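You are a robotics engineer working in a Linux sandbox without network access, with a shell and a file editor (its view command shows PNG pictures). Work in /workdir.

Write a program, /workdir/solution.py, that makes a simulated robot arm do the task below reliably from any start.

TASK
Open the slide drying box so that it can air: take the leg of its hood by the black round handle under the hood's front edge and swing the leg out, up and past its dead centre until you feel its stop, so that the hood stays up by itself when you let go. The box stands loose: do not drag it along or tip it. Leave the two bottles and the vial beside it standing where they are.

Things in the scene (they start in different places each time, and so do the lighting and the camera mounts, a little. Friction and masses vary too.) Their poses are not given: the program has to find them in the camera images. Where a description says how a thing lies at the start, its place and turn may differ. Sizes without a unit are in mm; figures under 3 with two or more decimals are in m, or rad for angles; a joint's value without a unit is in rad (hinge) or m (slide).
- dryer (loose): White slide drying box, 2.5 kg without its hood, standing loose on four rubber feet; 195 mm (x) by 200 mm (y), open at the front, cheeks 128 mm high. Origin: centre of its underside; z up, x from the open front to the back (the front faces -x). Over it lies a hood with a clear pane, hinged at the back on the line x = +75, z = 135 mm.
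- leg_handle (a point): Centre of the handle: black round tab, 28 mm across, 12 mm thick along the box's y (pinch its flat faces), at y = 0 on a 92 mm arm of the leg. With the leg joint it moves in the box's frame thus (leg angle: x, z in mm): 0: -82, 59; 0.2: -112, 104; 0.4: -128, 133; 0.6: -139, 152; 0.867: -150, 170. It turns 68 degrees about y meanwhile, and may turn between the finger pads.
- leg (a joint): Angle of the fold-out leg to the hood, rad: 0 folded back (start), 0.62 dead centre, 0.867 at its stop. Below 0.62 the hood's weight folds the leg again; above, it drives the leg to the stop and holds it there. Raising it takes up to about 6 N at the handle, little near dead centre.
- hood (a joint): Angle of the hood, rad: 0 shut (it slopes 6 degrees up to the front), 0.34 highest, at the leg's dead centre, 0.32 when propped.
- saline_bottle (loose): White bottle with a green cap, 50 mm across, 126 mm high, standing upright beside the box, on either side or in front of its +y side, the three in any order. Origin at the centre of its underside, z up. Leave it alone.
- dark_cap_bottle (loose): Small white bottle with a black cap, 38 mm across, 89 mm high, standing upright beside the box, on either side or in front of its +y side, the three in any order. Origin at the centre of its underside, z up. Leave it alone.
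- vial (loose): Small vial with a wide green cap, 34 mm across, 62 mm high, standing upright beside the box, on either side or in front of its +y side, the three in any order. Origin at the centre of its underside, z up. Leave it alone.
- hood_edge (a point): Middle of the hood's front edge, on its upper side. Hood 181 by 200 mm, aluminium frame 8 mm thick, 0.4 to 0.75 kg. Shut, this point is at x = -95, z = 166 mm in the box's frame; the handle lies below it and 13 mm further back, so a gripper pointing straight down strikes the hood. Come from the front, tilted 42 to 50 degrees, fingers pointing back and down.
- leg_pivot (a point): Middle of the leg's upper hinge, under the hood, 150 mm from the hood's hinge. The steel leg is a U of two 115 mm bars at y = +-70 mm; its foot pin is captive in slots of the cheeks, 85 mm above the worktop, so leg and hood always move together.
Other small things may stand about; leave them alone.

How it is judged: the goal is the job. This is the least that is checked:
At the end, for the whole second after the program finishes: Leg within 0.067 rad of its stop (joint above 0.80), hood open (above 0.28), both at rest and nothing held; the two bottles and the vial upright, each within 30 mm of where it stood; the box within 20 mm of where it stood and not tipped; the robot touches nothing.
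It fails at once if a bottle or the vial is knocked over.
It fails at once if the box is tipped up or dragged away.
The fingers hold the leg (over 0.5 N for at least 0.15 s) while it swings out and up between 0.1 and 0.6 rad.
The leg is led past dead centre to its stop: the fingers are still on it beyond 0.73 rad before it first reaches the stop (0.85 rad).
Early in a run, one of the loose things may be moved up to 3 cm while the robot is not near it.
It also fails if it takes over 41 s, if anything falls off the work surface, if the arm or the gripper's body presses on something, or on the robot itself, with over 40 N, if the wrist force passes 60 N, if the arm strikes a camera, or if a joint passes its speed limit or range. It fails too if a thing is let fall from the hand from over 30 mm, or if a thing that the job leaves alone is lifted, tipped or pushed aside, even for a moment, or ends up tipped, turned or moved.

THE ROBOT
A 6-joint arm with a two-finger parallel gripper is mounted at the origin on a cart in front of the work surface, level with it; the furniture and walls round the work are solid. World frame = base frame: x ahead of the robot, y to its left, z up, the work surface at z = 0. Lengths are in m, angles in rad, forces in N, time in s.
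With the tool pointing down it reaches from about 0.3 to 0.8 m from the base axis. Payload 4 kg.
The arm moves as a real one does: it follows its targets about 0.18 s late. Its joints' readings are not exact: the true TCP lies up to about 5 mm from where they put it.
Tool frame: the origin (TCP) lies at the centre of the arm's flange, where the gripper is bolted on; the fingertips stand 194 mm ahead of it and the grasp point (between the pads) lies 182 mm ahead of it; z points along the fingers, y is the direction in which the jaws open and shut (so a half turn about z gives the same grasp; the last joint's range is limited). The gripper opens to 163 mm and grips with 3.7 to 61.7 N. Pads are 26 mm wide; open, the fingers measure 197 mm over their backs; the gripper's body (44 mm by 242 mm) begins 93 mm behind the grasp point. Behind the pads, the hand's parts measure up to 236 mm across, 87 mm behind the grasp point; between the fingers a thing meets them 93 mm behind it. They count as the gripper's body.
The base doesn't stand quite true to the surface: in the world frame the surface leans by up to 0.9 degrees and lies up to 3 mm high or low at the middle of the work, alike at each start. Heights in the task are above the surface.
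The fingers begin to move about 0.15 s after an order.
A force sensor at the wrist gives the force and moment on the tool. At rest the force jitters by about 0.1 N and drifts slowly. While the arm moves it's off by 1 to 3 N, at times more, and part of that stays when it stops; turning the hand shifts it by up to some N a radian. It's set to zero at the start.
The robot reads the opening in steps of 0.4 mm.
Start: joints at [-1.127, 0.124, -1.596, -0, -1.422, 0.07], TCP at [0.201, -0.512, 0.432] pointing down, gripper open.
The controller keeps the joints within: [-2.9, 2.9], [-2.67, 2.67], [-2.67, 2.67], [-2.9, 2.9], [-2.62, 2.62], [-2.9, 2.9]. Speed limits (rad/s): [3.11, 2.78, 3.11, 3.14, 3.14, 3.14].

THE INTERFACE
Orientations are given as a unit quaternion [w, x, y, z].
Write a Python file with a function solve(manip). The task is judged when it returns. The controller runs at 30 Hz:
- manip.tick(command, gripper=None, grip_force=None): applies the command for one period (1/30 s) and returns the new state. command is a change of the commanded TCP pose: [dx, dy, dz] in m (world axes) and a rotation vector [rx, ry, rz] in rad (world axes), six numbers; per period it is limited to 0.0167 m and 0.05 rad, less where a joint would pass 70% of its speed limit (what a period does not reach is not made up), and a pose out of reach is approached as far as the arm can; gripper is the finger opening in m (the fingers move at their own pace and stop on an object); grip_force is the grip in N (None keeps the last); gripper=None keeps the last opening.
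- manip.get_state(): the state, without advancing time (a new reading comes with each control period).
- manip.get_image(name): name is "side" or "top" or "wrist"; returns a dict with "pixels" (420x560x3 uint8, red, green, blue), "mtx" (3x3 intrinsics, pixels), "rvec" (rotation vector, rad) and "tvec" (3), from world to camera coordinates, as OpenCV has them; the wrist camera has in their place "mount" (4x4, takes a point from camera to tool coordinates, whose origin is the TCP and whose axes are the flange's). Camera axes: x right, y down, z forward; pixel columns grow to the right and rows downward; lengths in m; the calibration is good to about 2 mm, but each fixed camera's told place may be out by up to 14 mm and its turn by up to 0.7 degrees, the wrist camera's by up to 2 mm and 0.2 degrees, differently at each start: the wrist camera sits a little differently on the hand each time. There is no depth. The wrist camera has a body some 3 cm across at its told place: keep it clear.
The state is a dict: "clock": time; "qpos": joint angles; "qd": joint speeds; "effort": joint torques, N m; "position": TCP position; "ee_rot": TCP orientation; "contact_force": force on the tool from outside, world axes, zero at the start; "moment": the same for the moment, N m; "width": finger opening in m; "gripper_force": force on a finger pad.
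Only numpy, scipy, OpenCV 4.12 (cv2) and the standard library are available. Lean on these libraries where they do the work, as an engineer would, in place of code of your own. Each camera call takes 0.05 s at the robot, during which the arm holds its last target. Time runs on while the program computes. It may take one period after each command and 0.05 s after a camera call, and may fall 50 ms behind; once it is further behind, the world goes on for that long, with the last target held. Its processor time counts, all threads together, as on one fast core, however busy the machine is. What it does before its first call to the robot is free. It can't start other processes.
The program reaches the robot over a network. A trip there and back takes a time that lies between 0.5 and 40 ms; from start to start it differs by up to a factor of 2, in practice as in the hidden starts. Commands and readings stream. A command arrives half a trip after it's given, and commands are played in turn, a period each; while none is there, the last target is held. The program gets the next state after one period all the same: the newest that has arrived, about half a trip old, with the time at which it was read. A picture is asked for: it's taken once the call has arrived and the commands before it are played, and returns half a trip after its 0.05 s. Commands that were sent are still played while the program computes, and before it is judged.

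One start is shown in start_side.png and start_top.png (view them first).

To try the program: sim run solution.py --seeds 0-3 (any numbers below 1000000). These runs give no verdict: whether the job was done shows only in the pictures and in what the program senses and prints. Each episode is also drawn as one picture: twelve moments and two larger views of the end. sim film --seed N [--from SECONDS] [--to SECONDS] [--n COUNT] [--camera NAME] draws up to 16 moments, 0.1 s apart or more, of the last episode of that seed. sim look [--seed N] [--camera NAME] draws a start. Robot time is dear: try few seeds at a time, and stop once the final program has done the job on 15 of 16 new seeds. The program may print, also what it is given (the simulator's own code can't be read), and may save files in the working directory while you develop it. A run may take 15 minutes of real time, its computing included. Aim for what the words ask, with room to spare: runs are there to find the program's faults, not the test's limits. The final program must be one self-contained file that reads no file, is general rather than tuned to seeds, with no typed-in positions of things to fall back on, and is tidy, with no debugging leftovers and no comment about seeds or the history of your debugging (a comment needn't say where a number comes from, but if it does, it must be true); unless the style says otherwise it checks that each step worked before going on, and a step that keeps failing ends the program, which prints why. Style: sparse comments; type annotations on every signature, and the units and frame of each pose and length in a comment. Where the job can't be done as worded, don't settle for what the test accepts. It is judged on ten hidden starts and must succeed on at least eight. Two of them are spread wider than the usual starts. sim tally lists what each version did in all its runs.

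```bash
cd /workdir; ls -la; sim --help; nproc; python3 -c "import scipy,cv2,numpy;print(scipy.__version__,cv2.__version__,numpy.__version__)"
```

View /workdir/start_side.png

View /workdir/start_top.png

```text
total 636
drwxr-xr-x  3 agent agent   4096 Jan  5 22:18 .
drwxr-xr-x 23 root  root    4096 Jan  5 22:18 ..
drwxr-xr-x  2 agent agent   4096 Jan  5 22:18 pics
-rw-r--r--  1 agent agent 322876 Jan  1  1970 start_side.png
-rw-r--r--  1 agent agent 312476 Jan  1  1970 start_top.png
usage: sim [-h] {run,look,film,tally} ...

positional arguments:
  {run,look,film,tally}

options:
  -h, --help            show this help message and exit
4
1.16.1 4.12.0 2.3.5
```

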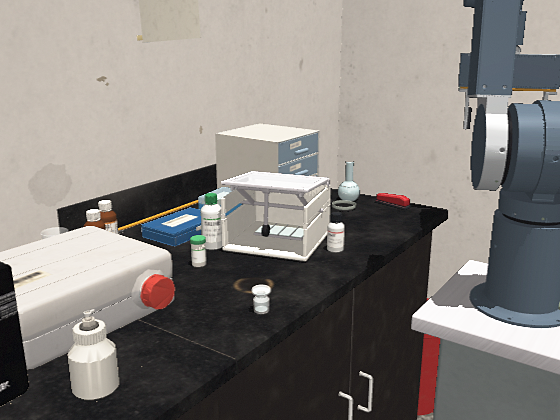

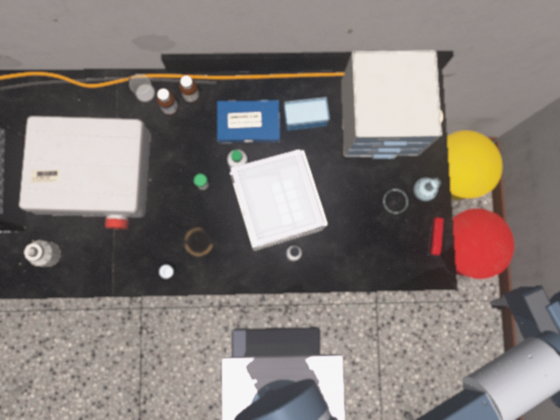

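```bash
cd /workdir; for c in run look film tally; do sim $c --help; done; ls pics; for s in 0 1 2 3 4 5; do sim look --seed $s; done
```

```text
usage: sim run [-h] [--seeds SEEDS] [--film] program

positional arguments:
  program

options:
  -h, --help     show this help message and exit
  --seeds SEEDS
  --film
usage: sim look [-h] [--seed SEED] [--camera CAMERA]

options:
  -h, --help       show this help message and exit
  --seed SEED
  --camera CAMERA
usage: sim film [-h] [--seed SEED] [--from START] [--to STOP] [--n N]
                [--camera CAMERA]

options:
  -h, --help       show this help message and exit
  --seed SEED
  --from START
  --to STOP
  --n N
  --camera CAMERA
usage: sim tally [-h] [program]

positional arguments:
  program

options:
  -h, --help  show this help message and exit
picture: /workdir/pics/look_1.png
picture: /workdir/pics/look_2.png
picture: /workdir/pics/look_3.png
picture: /workdir/pics/look_4.png
picture: /workdir/pics/look_5.png
picture: /workdir/pics/look_6.png
```

```bash
cd /workdir; python3 -c "
import cv2,numpy as np
I=[cv2.imread(f'pics/look_{i}.png') for i in range(1,7)]
print([i.shape for i in I])
"
```

View /workdir/pics/look_1.png

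```text
[(420, 560, 3), (420, 560, 3), (420, 560, 3), (420, 560, 3), (420, 560, 3), (420, 560, 3)]
```

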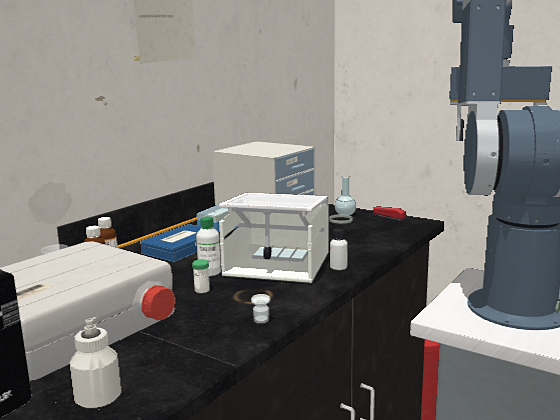

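```bash
cd /workdir; for s in $(seq 0 15); do sim look --seed $s --camera top; done >/dev/null; sim look --seed 0 --camera wrist; python3 -c "
import cv2,numpy as np
I=[cv2.imread(f'pics/look_{i}.png')[40:340,80:480] for i in range(7,23)]
cv2.imwrite('m.png',np.vstack([np.hstack(I[i*4:i*4+4]) for i in range(4)]))
I=[cv2.imread(f'pics/look_{i}.png') for i in [2,3,4,5,6,23]]
cv2.imwrite('m2.png',np.vstack([np.hstack(I[i*3:i*3+3]) for i in range(2)]))
"
```

View /workdir/m.png

View /workdir/m2.png

```text
picture: /workdir/pics/look_23.png
```

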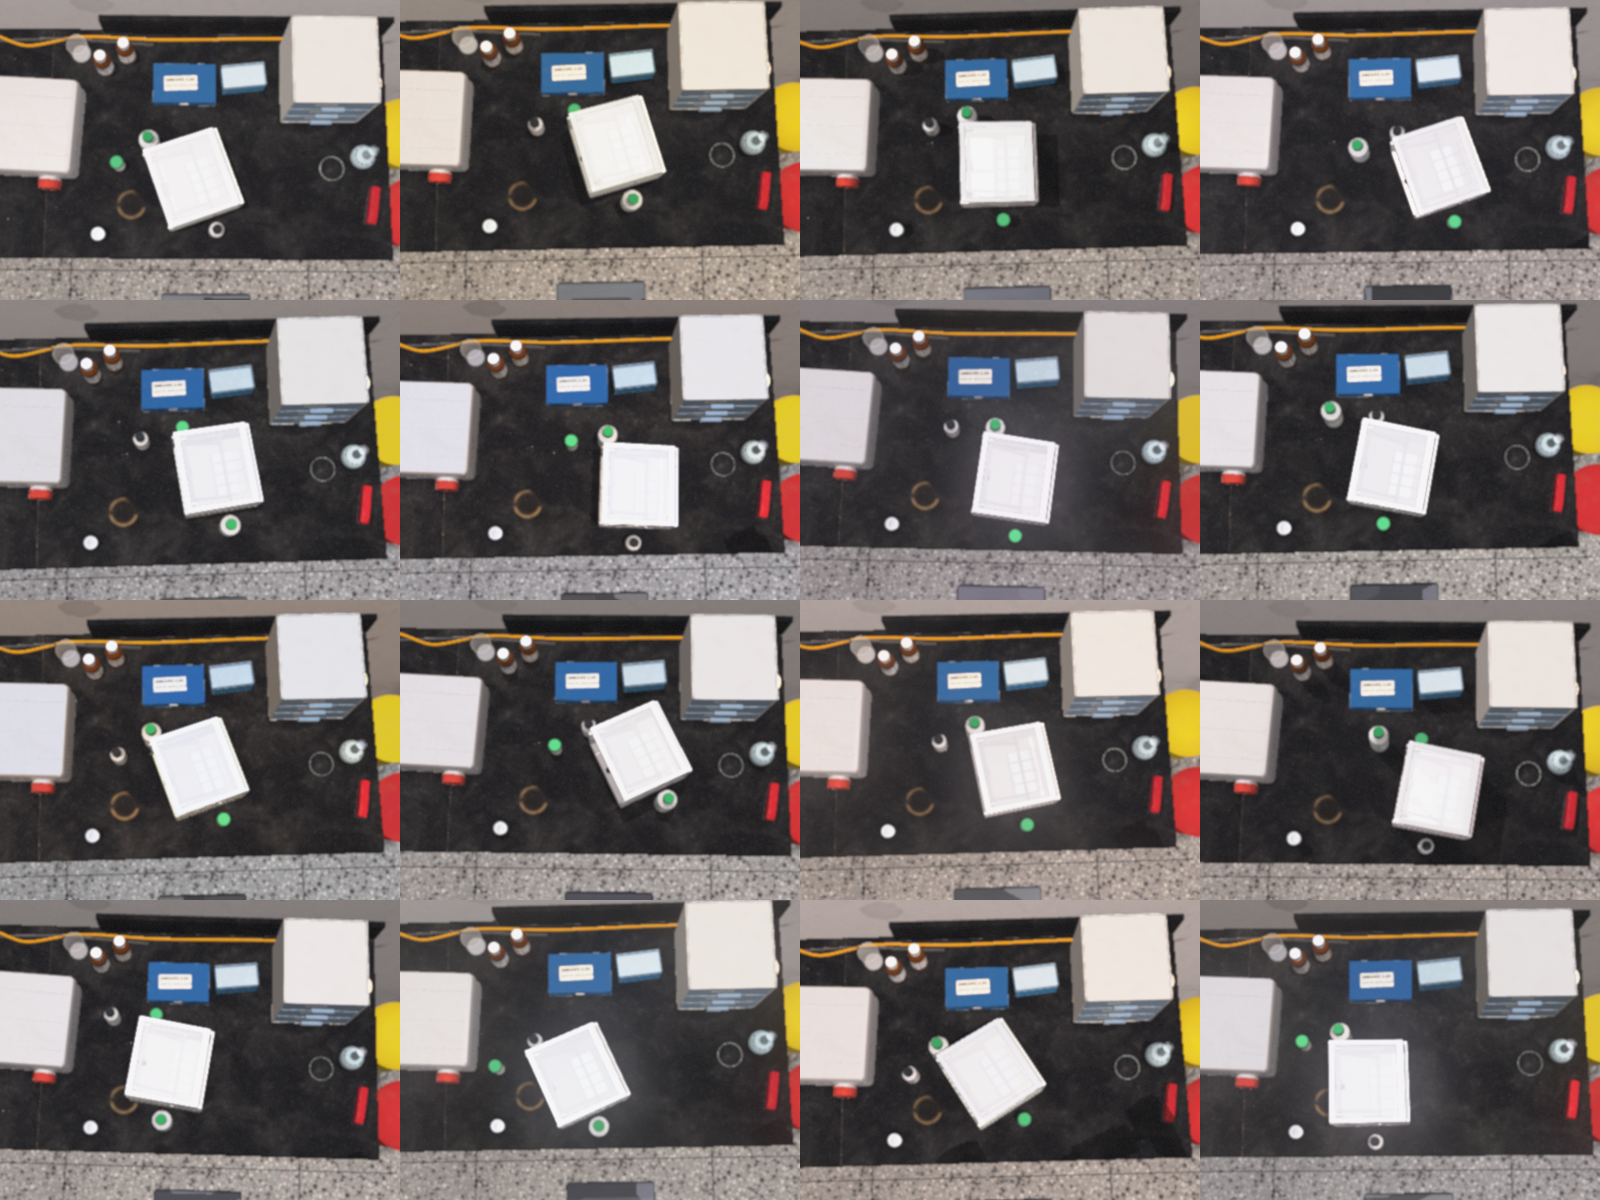

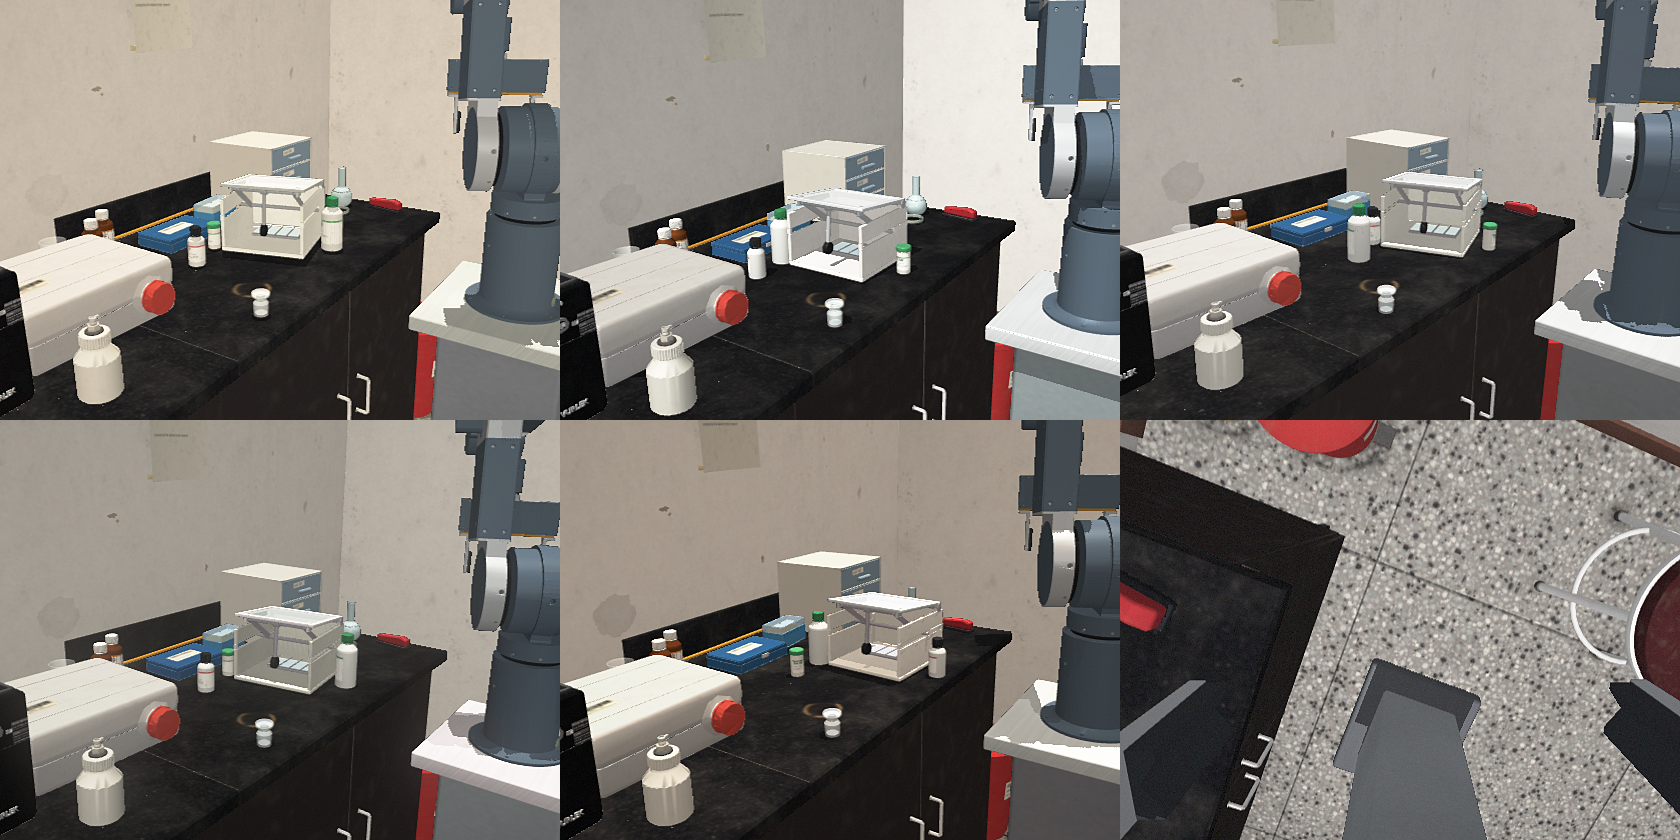

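```bash
cd /workdir; mkdir -p data; cat > probe0.py <<'E'
import numpy as np, pickle, time
def solve(manip):
    d={n:manip.get_image(n) for n in ("side","top","wrist")}
    S=[manip.get_state()]
    for n in d: print(n,{k:np.round(v,4).tolist() for k,v in d[n].items() if k!='pixels'})
    print(S[0])
    for c in ([.006,.006,.004,0,0,0],[.004,.006,0,0,0,.03],[0,.006,0,.02,0,0],[0,.006,0,0,.02,0]):
        for i in range(15): S.append(manip.tick(c,0.04))
    for i in range(15): S.append(manip.tick([0]*6))
    pickle.dump((d,S),open('/workdir/data/p0.pkl','wb'))
E
sim run probe0.py --seeds 0
```

```text
seed 0: ran (4.03 s)
  peaks (forces smoothed over 0.04 s; joint_speed as a share of its limit): {'wrist_N': 1.61, 'joint_speed': 0.18}
  printed:
    side {'mtx': [[589.1989, 0.0, 287.7508], [0.0, 589.1989, 208.571], [0.0, 0.0, 1.0]], 'rvec': [0.6553, -2.1541, 1.6284], 'tvec': [0.4349, 0.1726, 1.1085]}
    top {'mtx': [[527.7855, 0.0, 274.0728], [0.0, 527.7855, 214.9187], [0.0, 0.0, 1.0]], 'rvec': [2.1478, -2.1533, 0.1621], 'tvec': [0.0521, 0.5425, 1.3631]}
    wrist {'mtx': [[434.5309, 0.0, 282.5206], [0.0, 434.5309, 216.7119], [0.0, 0.0, 1.0]], 'mount': [[-0.0003, -0.9631, -0.2693, 0.0781], [1.0, -0.0002, -0.0004, -0.0049], [0.0003, -0.2693, 0.9631, 0.0194], [0.0, 0.0, 0.0, 1.0]]}
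    {'clock': 0.2083, 'qpos': array([-1.12673878e+00,  1.24316880e-01, -1.59702476e+00,  4.01348414e-05,
           -1.42178099e+00,  7.03233789e-02]), 'qd': array([ 0.00018868,  0.00041476, -0.0016674 , -0.00027124,  0.00076541,
           -0.00033951]), 'effort': array([ 1.12195200e-01, -3.93671616e+01,  2.34458154e+01, -7.85486762e-01,
            2.05837588e-03,  9.66526015e-03]), 'position': array([ 0.20074222, -0.5118341 ,  0.43149498]), 'ee_rot': array([-4.02682012e-04,  8.26162210e-01, -5.63431821e-01, -6.50729115e-04]), 'contact_force': array([-0.0097567 ,  0.02078291,  0.04795409]), 'moment': array([-0.00278147, -0.00140444,  0.00291135]), 'gripper_force': 0.0, 'width': 0.163278}
seed 0 drawn, picture: /workdir/pics/film_1_0.png
1 run
```

View /workdir/pics/film_1_0.png

```bash
cd /workdir; cat > kin.py <<'E'
import numpy as np,pickle,cv2
from scipy.spatial.transform import Rotation as R
from scipy.optimize import least_squares
import itertools
d,S=pickle.load(open('data/p0.pkl','rb'))
for n in('side','top'):
    r=cv2.Rodrigues(np.array(d[n]['rvec']))[0];print(n,-r.T@d[n]['tvec'])
Q=np.array([s['qpos'] for s in S]);P=np.array([s['position'] for s in S]);O=R.from_quat([s['ee_rot'] for s in S],scalar_first=True)
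print(Q[::10].round(3));print([round(s['width'],3) for s in S])
for sg in itertools.product([1,-1],repeat=5):
    sg=(1,)+sg
    def rots(q):
        r=R.identity();o=[]
        for a,s,x in zip('zyyzyz',sg,q): r=r*R.from_euler(a,s*x);o.append(r)
        return o
    E=R.concatenate([rots(q)[-1].inv()*o for q,o in zip(Q,O)])
    sp=(E*E[0].inv()).magnitude().max()
    if sp<.02:
        print(sg,sp,E[0].as_rotvec())
        A=np.vstack([np.hstack([np.eye(3)[:,2:],rr[0].as_matrix()[:,:1],rr[1].as_matrix()[:,2:],rr[2].as_matrix()[:,[0,2]],rr[4].as_matrix()[:,2:]]) for rr in map(rots,Q)])
        x=np.linalg.lstsq(A,P.ravel(),rcond=None);print(x[0],x[1])
E
python3 kin.py
```

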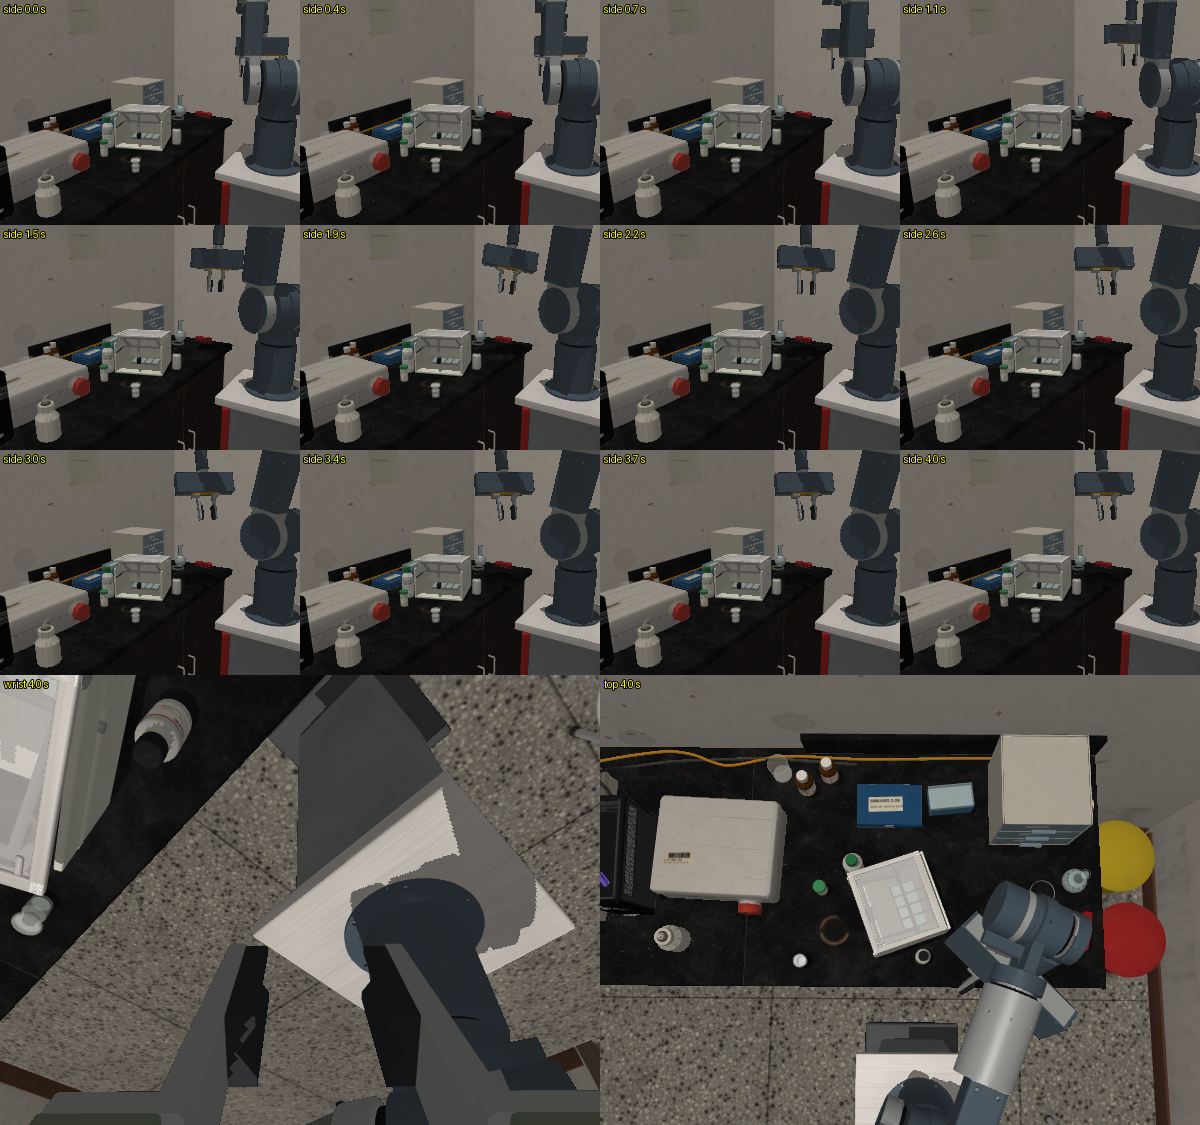

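```text
side [-0.21650029  1.08659057  0.46924636]
top [0.34275072 0.06121477 1.4261091 ]
[[-1.127  0.124 -1.597  0.    -1.422  0.07 ]
 [-1.063  0.081 -1.606  0.    -1.453  0.138]
 [-0.908  0.007 -1.61   0.    -1.522  0.266]
 [-0.764 -0.054 -1.656  0.    -1.534  0.158]
 [-0.659 -0.102 -1.697  0.069 -1.598  0.097]
 [-0.601 -0.158 -1.741  0.215 -1.717  0.166]
 [-0.465 -0.193 -1.781  0.199 -1.843  0.336]
 [-0.38  -0.201 -1.797  0.185 -1.919  0.44 ]]
[0.163, 0.163, 0.163, 0.163, 0.163, 0.163, 0.162, 0.158, 0.152, 0.147, 0.141, 0.134, 0.127, 0.121, 0.114, 0.108, 0.101, 0.095, 0.088, 0.081, 0.075, 0.068, 0.062, 0.055, 0.049, 0.044, 0.042, 0.041, 0.041, 0.04, 0.04, 0.04, 0.04, 0.04, 0.04, 0.04, 0.04, 0.04, 0.04, 0.04, 0.04, 0.04, 0.04, 0.04, 0.04, 0.04, 0.04, 0.04, 0.04, 0.04, 0.04, 0.04, 0.04, 0.04, 0.04, 0.04, 0.04, 0.04, 0.04, 0.04, 0.04, 0.04, 0.04, 0.04, 0.04, 0.04, 0.04, 0.04, 0.04, 0.04, 0.04, 0.04, 0.04, 0.04, 0.04, 0.04]
(1, 1, -1, 1, -1, 1) 1.0503191132961362e-15 [-6.98084618e-16  4.60507638e-16  3.14159265e+00]
[ 0.31922017 -0.02690324  0.76906456  0.60640718  0.57404003 -0.03400905] [0.06556121]
```

```bash
cd /workdir; cat >> kin.py <<'E'
        A=np.vstack([np.hstack([np.eye(3)[:,2:],rr[0].as_matrix()[:,:2],rr[1].as_matrix()[:,[0,2]],rr[2].as_matrix()[:,[0,2]],rr[3].as_matrix()[:,:2],rr[4].as_matrix()[:,[0,2]]]) for rr in map(rots,Q)])
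        x=np.linalg.lstsq(A,P.ravel(),rcond=None);print(x[0].round(4),x[1])
E
python3 kin.py | tail -2
```

```text
[ 0.2974 -0.      0.0154  0.      0.362  -0.      0.5095 -0.     -0.054
 -0.      0.1487] [1.94708738e-30]
```

```bash
cd /workdir; cat > probe1.py <<'E'
import numpy as np, pickle, cv2, time
from scipy.spatial.transform import Rotation as R
def coarse(im):
    g=np.mgrid[0:300,0:450].astype(float)
    P=np.stack([0.3+g[0]*.002,-.45+g[1]*.002,g[0]*0+.145],-1).reshape(-1,3)
    c=P@cv2.Rodrigues(np.array(im['rvec']))[0].T+im['tvec'];c=c@np.array(im['mtx']).T
    uv=(c[:,:2]/c[:,2:]).reshape(300,450,2).astype(np.float32)
    m=(cv2.remap(im['pixels'].min(2),uv,None,cv2.INTER_LINEAR)>140).astype(np.uint8)
    m=cv2.morphologyEx(m,cv2.MORPH_CLOSE,np.ones((5,5)))
    m=cv2.morphologyEx(m,cv2.MORPH_OPEN,cv2.getStructuringElement(cv2.MORPH_ELLIPSE,(41,41)))
    rs=[cv2.minAreaRect(c) for c in cv2.findContours(m,cv2.RETR_EXTERNAL,cv2.CHAIN_APPROX_NONE)[0]]
    r=min(rs,key=lambda r:abs(r[1][0]-98)+abs(r[1][1]-98));print(r)
    a=(-r[2]+35)%90-35
    return np.array([.3+r[0][1]*.002,-.45+r[0][0]*.002,0]),np.radians(a-90)
def solve(manip):
    d={n:manip.get_image(n) for n in ("side","top")}
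    o,yaw=coarse(d['top']);print(o,np.degrees(yaw))
    B=R.from_euler('z',yaw)
    s=manip.get_state();cur=[s['position'].copy(),R.from_quat(s['ee_rot'],scalar_first=True)]
    def move(p,r,g):
        dp=p-cur[0];dr=(r*cur[1].inv()).as_rotvec()
        n=int(max(np.linalg.norm(dp)/.008,np.linalg.norm(dr)/.02,20))
        for w in np.diff((1-np.cos(np.linspace(0,np.pi,n+1)))/2): manip.tick(np.r_[dp*w,dr*w],g)
        cur[:]=p,r
        for i in range(14): s=manip.tick([0]*6)
        print(round(s['clock'],2),((s['position']-p)*1e3).round(2),s['qpos'].round(2),s['contact_force'].round(1))
    def tool(t):
        t=np.radians(t);return B*R.from_matrix(np.array([[np.cos(t),0,np.sin(t)],[0,-1,0],[np.sin(t),0,-np.cos(t)]]).T)
    V=[]
    move(cur[0]+[.03,.03,.06],cur[1],None)
    for gp,t,g in (([-.12,0,.30],15,None),([-.23,0,.22],45,None),([-.16,0,.14],45,.05)):
        r=tool(t);move(o+B.apply(gp)-r.apply([0,0,.182]),r,g)
        V.append((manip.get_image('wrist'),manip.get_state()))
    d['V']=V;d['box']=(o,yaw);d['top2']=manip.get_image('top');d['side2']=manip.get_image('side')
    pickle.dump(d,open('/workdir/data/p1_%d.pkl'%round(o[0]*1e5+o[1]*1e3),'wb'))
E
sim run probe1.py --seeds 3; sim run probe1.py --seeds 7;sim run probe1.py --seeds 11; ls -tr data; python3 -c "
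import pickle,glob,cv2,os,numpy as np
rows=[np.hstack([v[0]['pixels'][...,::-1] for v in pickle.load(open(f,'rb'))['V']]) for f in sorted(glob.glob('data/p1*'),key=os.path.getmtime)]
cv2.imwrite('m.png',np.vstack(rows))"
```

View /workdir/m.png

```text
seed 3: ran (8.56 s)
  peaks (forces smoothed over 0.04 s; joint_speed as a share of its limit): {'wrist_N': 1.32, 'joint_speed': 0.33}
  printed:
    ((186.10000610351562, 114.80000305175781), (105.30384063720703, 101.50910949707031), 71.56505584716797)
    [ 0.52960001 -0.07779999  0.        ] -71.56505584716797
    1.28 [-0.22 -0.33  0.08] [-1.05  0.07 -1.54  0.   -1.54  0.15] [ 0.2 -0.1 -0.4]
    4.28 [-0.33 -0.76  1.19] [ 0.32 -0.09 -1.76 -0.26 -1.47  1.6 ] [-0.2  0.1 -0. ]
    5.77 [ 0.42 -1.    1.64] [ 0.81  0.16 -1.88 -0.68 -1.55  2.23] [-0.  0. -0.]
    6.98 [0.17 0.68 1.67] [ 0.68  0.2  -2.02 -0.75 -1.34  2.27] [-0.1  0.2 -0.3]
seed 3 drawn, picture: /workdir/pics/film_2_3.png
1 run
seed 7: ran (9.05 s)
  peaks (forces smoothed over 0.04 s; joint_speed as a share of its limit): {'wrist_N': 1.11, 'joint_speed': 0.39}
  printed:
    ((233.99356079101562, 113.13337707519531), (97.40747833251953, 105.18799591064453), 10.885527610778809)
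    [0.52626675 0.01798712 0.        ] -100.88552761077881
    1.27 [-0.2  -0.32  0.07] [-1.05  0.07 -1.54  0.   -1.54  0.15] [ 0.   0.  -0.2]
    4.81 [-0.32 -0.68  1.35] [ 0.43  0.27 -1.38 -0.21 -1.65  2.19] [-0.1  0.2  0.2]
    6.29 [-0.2  -0.62  1.23] [ 0.7   0.84 -0.94 -0.51 -1.97  2.41] [-0.4  0.1  0.2]
    7.51 [0.25 0.87 1.38] [ 0.64  0.76 -1.24 -0.51 -1.76  2.46] [-0.2 -0.1  0.1]
seed 7 drawn, picture: /workdir/pics/film_3_7.png
1 run
seed 11: ran (8.62 s)
  peaks (forces smoothed over 0.04 s; joint_speed as a share of its limit): {'wrist_N': 1.25, 'joint_speed': 0.41}
  printed:
    ((191.4027557373047, 90.80917358398438), (96.25091552734375, 104.77513122558594), 9.865806579589844)
    [ 0.48161835 -0.06719449  0.        ] -99.86580657958984
    1.27 [-0.2  -0.32  0.11] [-1.05  0.07 -1.54  0.   -1.54  0.15] [-0.1  0.2  0.1]
    4.4 [-0.35 -0.71  1.22] [ 0.33  0.07 -1.6  -0.23 -1.6   2.08] [-0.  -0.   0.3]
    5.88 [-0.06 -0.82  1.14] [ 0.65  0.57 -1.35 -0.52 -1.82  2.42] [0.2 0.1 0.2]
    7.08 [0.39 0.74 1.61] [ 0.58  0.53 -1.57 -0.55 -1.63  2.46] [-0.   0.5  0.2]
seed 11 drawn, picture: /workdir/pics/film_4_11.png
1 run
p0.pkl
p1_52882.pkl
p1_52645.pkl
p1_48095.pkl
```

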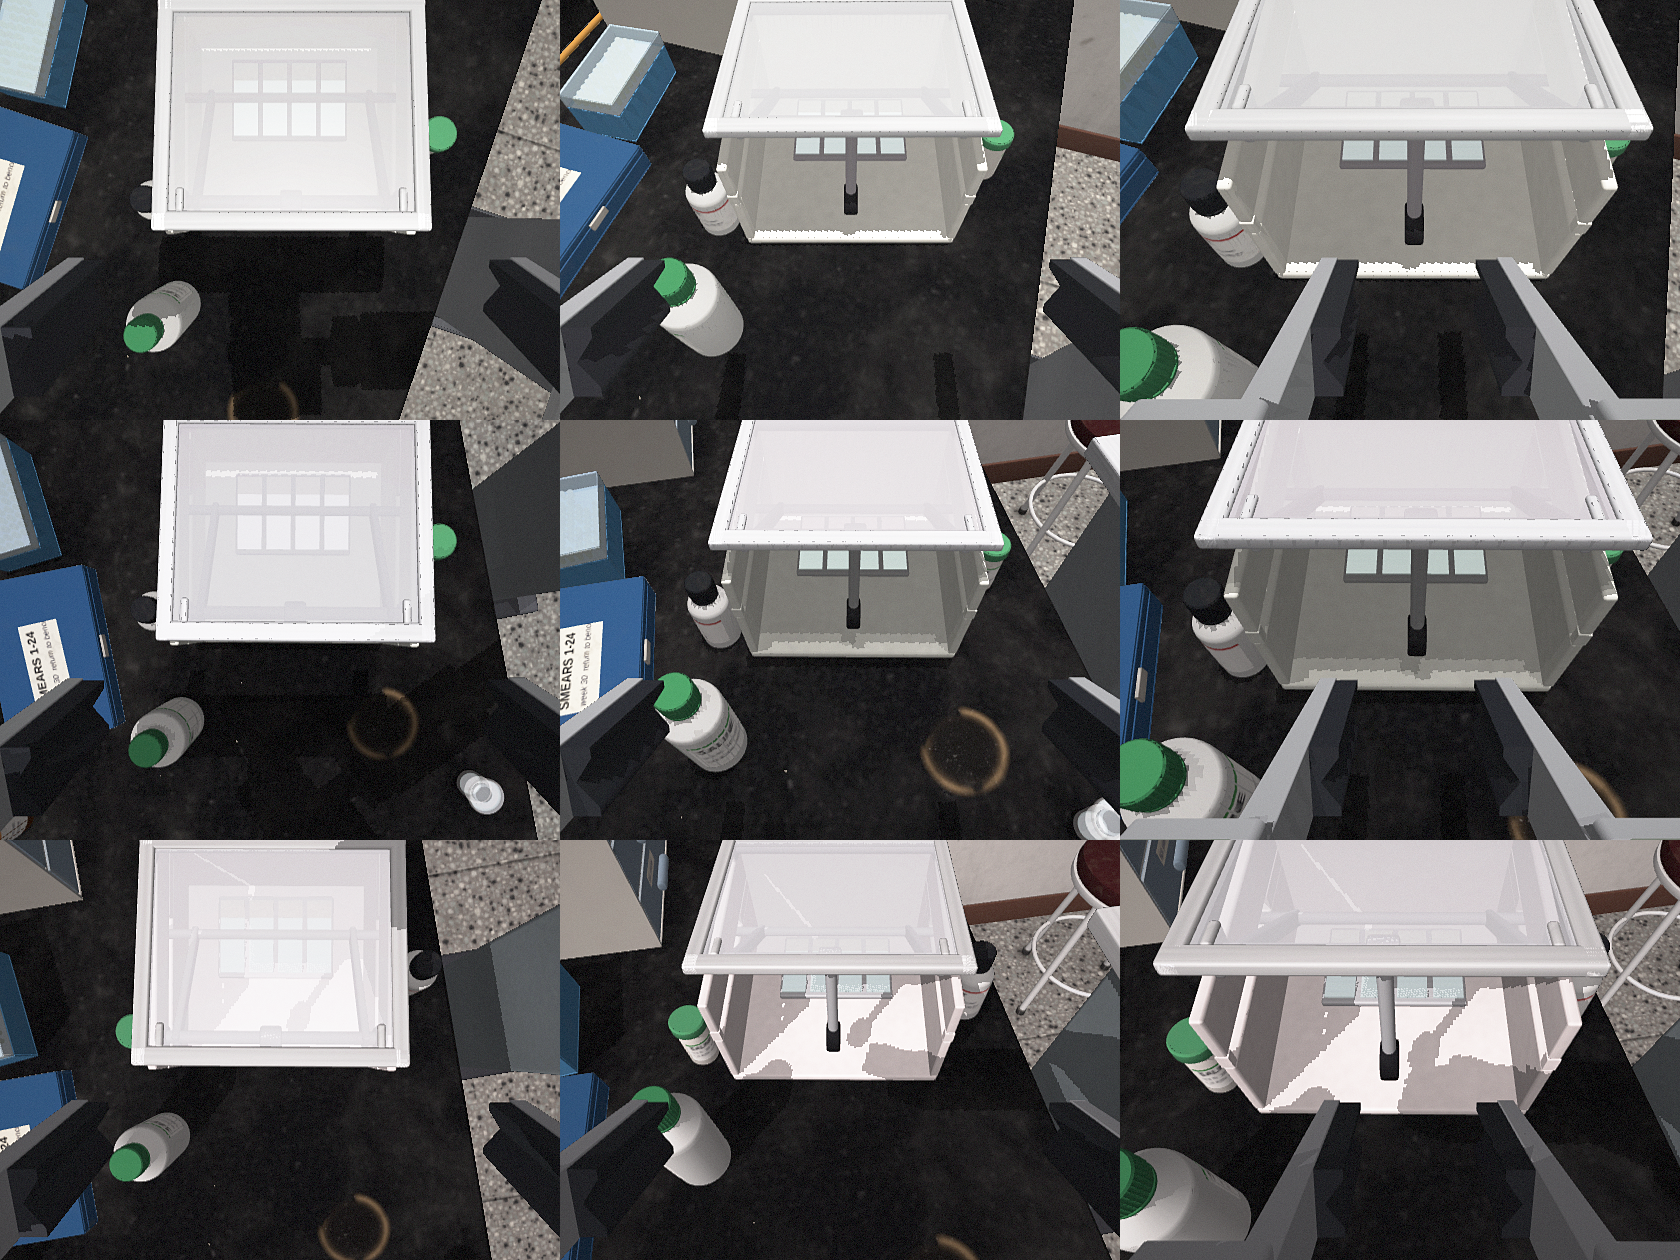

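```bash
cd /workdir; cat > an.py <<'E'
import numpy as np,pickle,cv2,glob,os
from scipy.spatial.transform import Rotation as R
from scipy.optimize import least_squares
np.set_printoptions(suppress=True,precision=1)
def Pm(im,s):
    T=np.eye(4);T[:3,:3]=R.from_quat(s['ee_rot'],scalar_first=True).as_matrix();T[:3,3]=s['position']
    return np.array(im['mtx'])@np.linalg.inv(T@im['mount'])[:3]
def pr(P,X):
    c=np.asarray(X)@P[:,:3].T+P[:,3];return c[...,:2]/c[...,2:]
def tri(Ps,us):
    r=least_squares(lambda X:np.concatenate([pr(P,X)-u for P,u in zip(Ps,us)]),[.5,.05,.05]);return r.x,r.fun
out=[]
for f in sorted(glob.glob('data/p1*'),key=os.path.getmtime):
    d=pickle.load(open(f,'rb'));Ps=[Pm(*v) for v in d['V']];o,yaw=d['box'];B=R.from_euler('z',yaw)
    us=[]
    for (im,s),P in zip(d['V'][1:],Ps[1:]):
        n,l,st,c=cv2.connectedComponentsWithStats((cv2.blur(im['pixels'].max(2),(3,3))<65).astype(np.uint8))
        u=pr(P,o+B.apply([-.082,0,.059]));k=np.argmin(np.linalg.norm(c-u,axis=1)+1e3*((st[:,4]<100)|(st[:,4]>2000)));us.append(c[k]);print(st[k],np.percentile(im['pixels'].max(2)[l==k],[10,50,90]))
    H,e=tri(Ps[1:],us);print('handle',B.inv().apply(H-o)*1e3,e)
    o2=H-B.apply([-.082,0,.059])
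    im=d['V'][0][0]['pixels'].astype(int);g=((im[...,1]>im[...,0]*1.4+5)&(im[...,1]>im[...,2]*1.2+5)).astype(np.uint8)
    n,l,st,c=cv2.connectedComponentsWithStats(g)
    for k in range(1,n):
        if st[k,4]>200:
            X=least_squares(lambda x:pr(Ps[0],[*x,.12])-c[k],[.5,0]).x;print('green',st[k],B.inv().apply(np.r_[X,.12]-o2)*1e3)
    row=[]
    for (im,s),P in zip(d['V'],Ps):
        I=cv2.resize(im['pixels'][...,::-1],None,fx=2,fy=2)
        for poly in ([[85,100,147],[-95,100,166],[-95,-100,166],[85,-100,147],[85,100,147]],[[-97.5,100,128],[-97.5,100,0],[-97.5,-100,0],[-97.5,-100,128]]):
            cv2.polylines(I,[np.round(pr(P,o2+B.apply(np.array(poly)/1e3))*2+.5).astype(np.int32)],False,(0,0,255))
        row.append(I)
    out.append(row)
cv2.imwrite('m.png',np.vstack([np.hstack([r[0][:600,200:920],r[2][:600,50:1100]]) for r in out[:2]]))
E
python3 an.py
```

View /workdir/m.png

View /workdir/pics/film_2_3.png

```text
[285 186  12  28 253] [22. 33. 43.]
[285 204  19  41 538] [14. 30. 38.]
handle [-84.1  -1.8  54.2] [-0.2  0.   0.1 -0. ]
green [429 116  28  37 856] [ -19.  -124.   124.8]
green [ 123  314   41   39 1184] [-183.5  122.3  124.8]
[287 179  13  30 309] [10. 25. 37.]
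[288 195  19  41 587] [ 9. 24. 35.]
handle [-74.7  -4.5  50.3] [ 0. -0. -0.  0.]
green [433 103  24  37 710] [ -18.1 -122.5  128.7]
green [ 128  309   40   39 1134] [-189.1  121.3  128.7]
[267 183  13  28 258] [12.7 34.  43. ]
[261 200  17  40 474] [15.3 34.  42. ]
handle [-85.5  13.8  61.8] [-0.3 -0.   0.2  0. ]
green [115 174  18  35 443] [-64.5 121.6 117.2]
green [ 109  303   41   39 1154] [-173.2  118.5  117.2]
```

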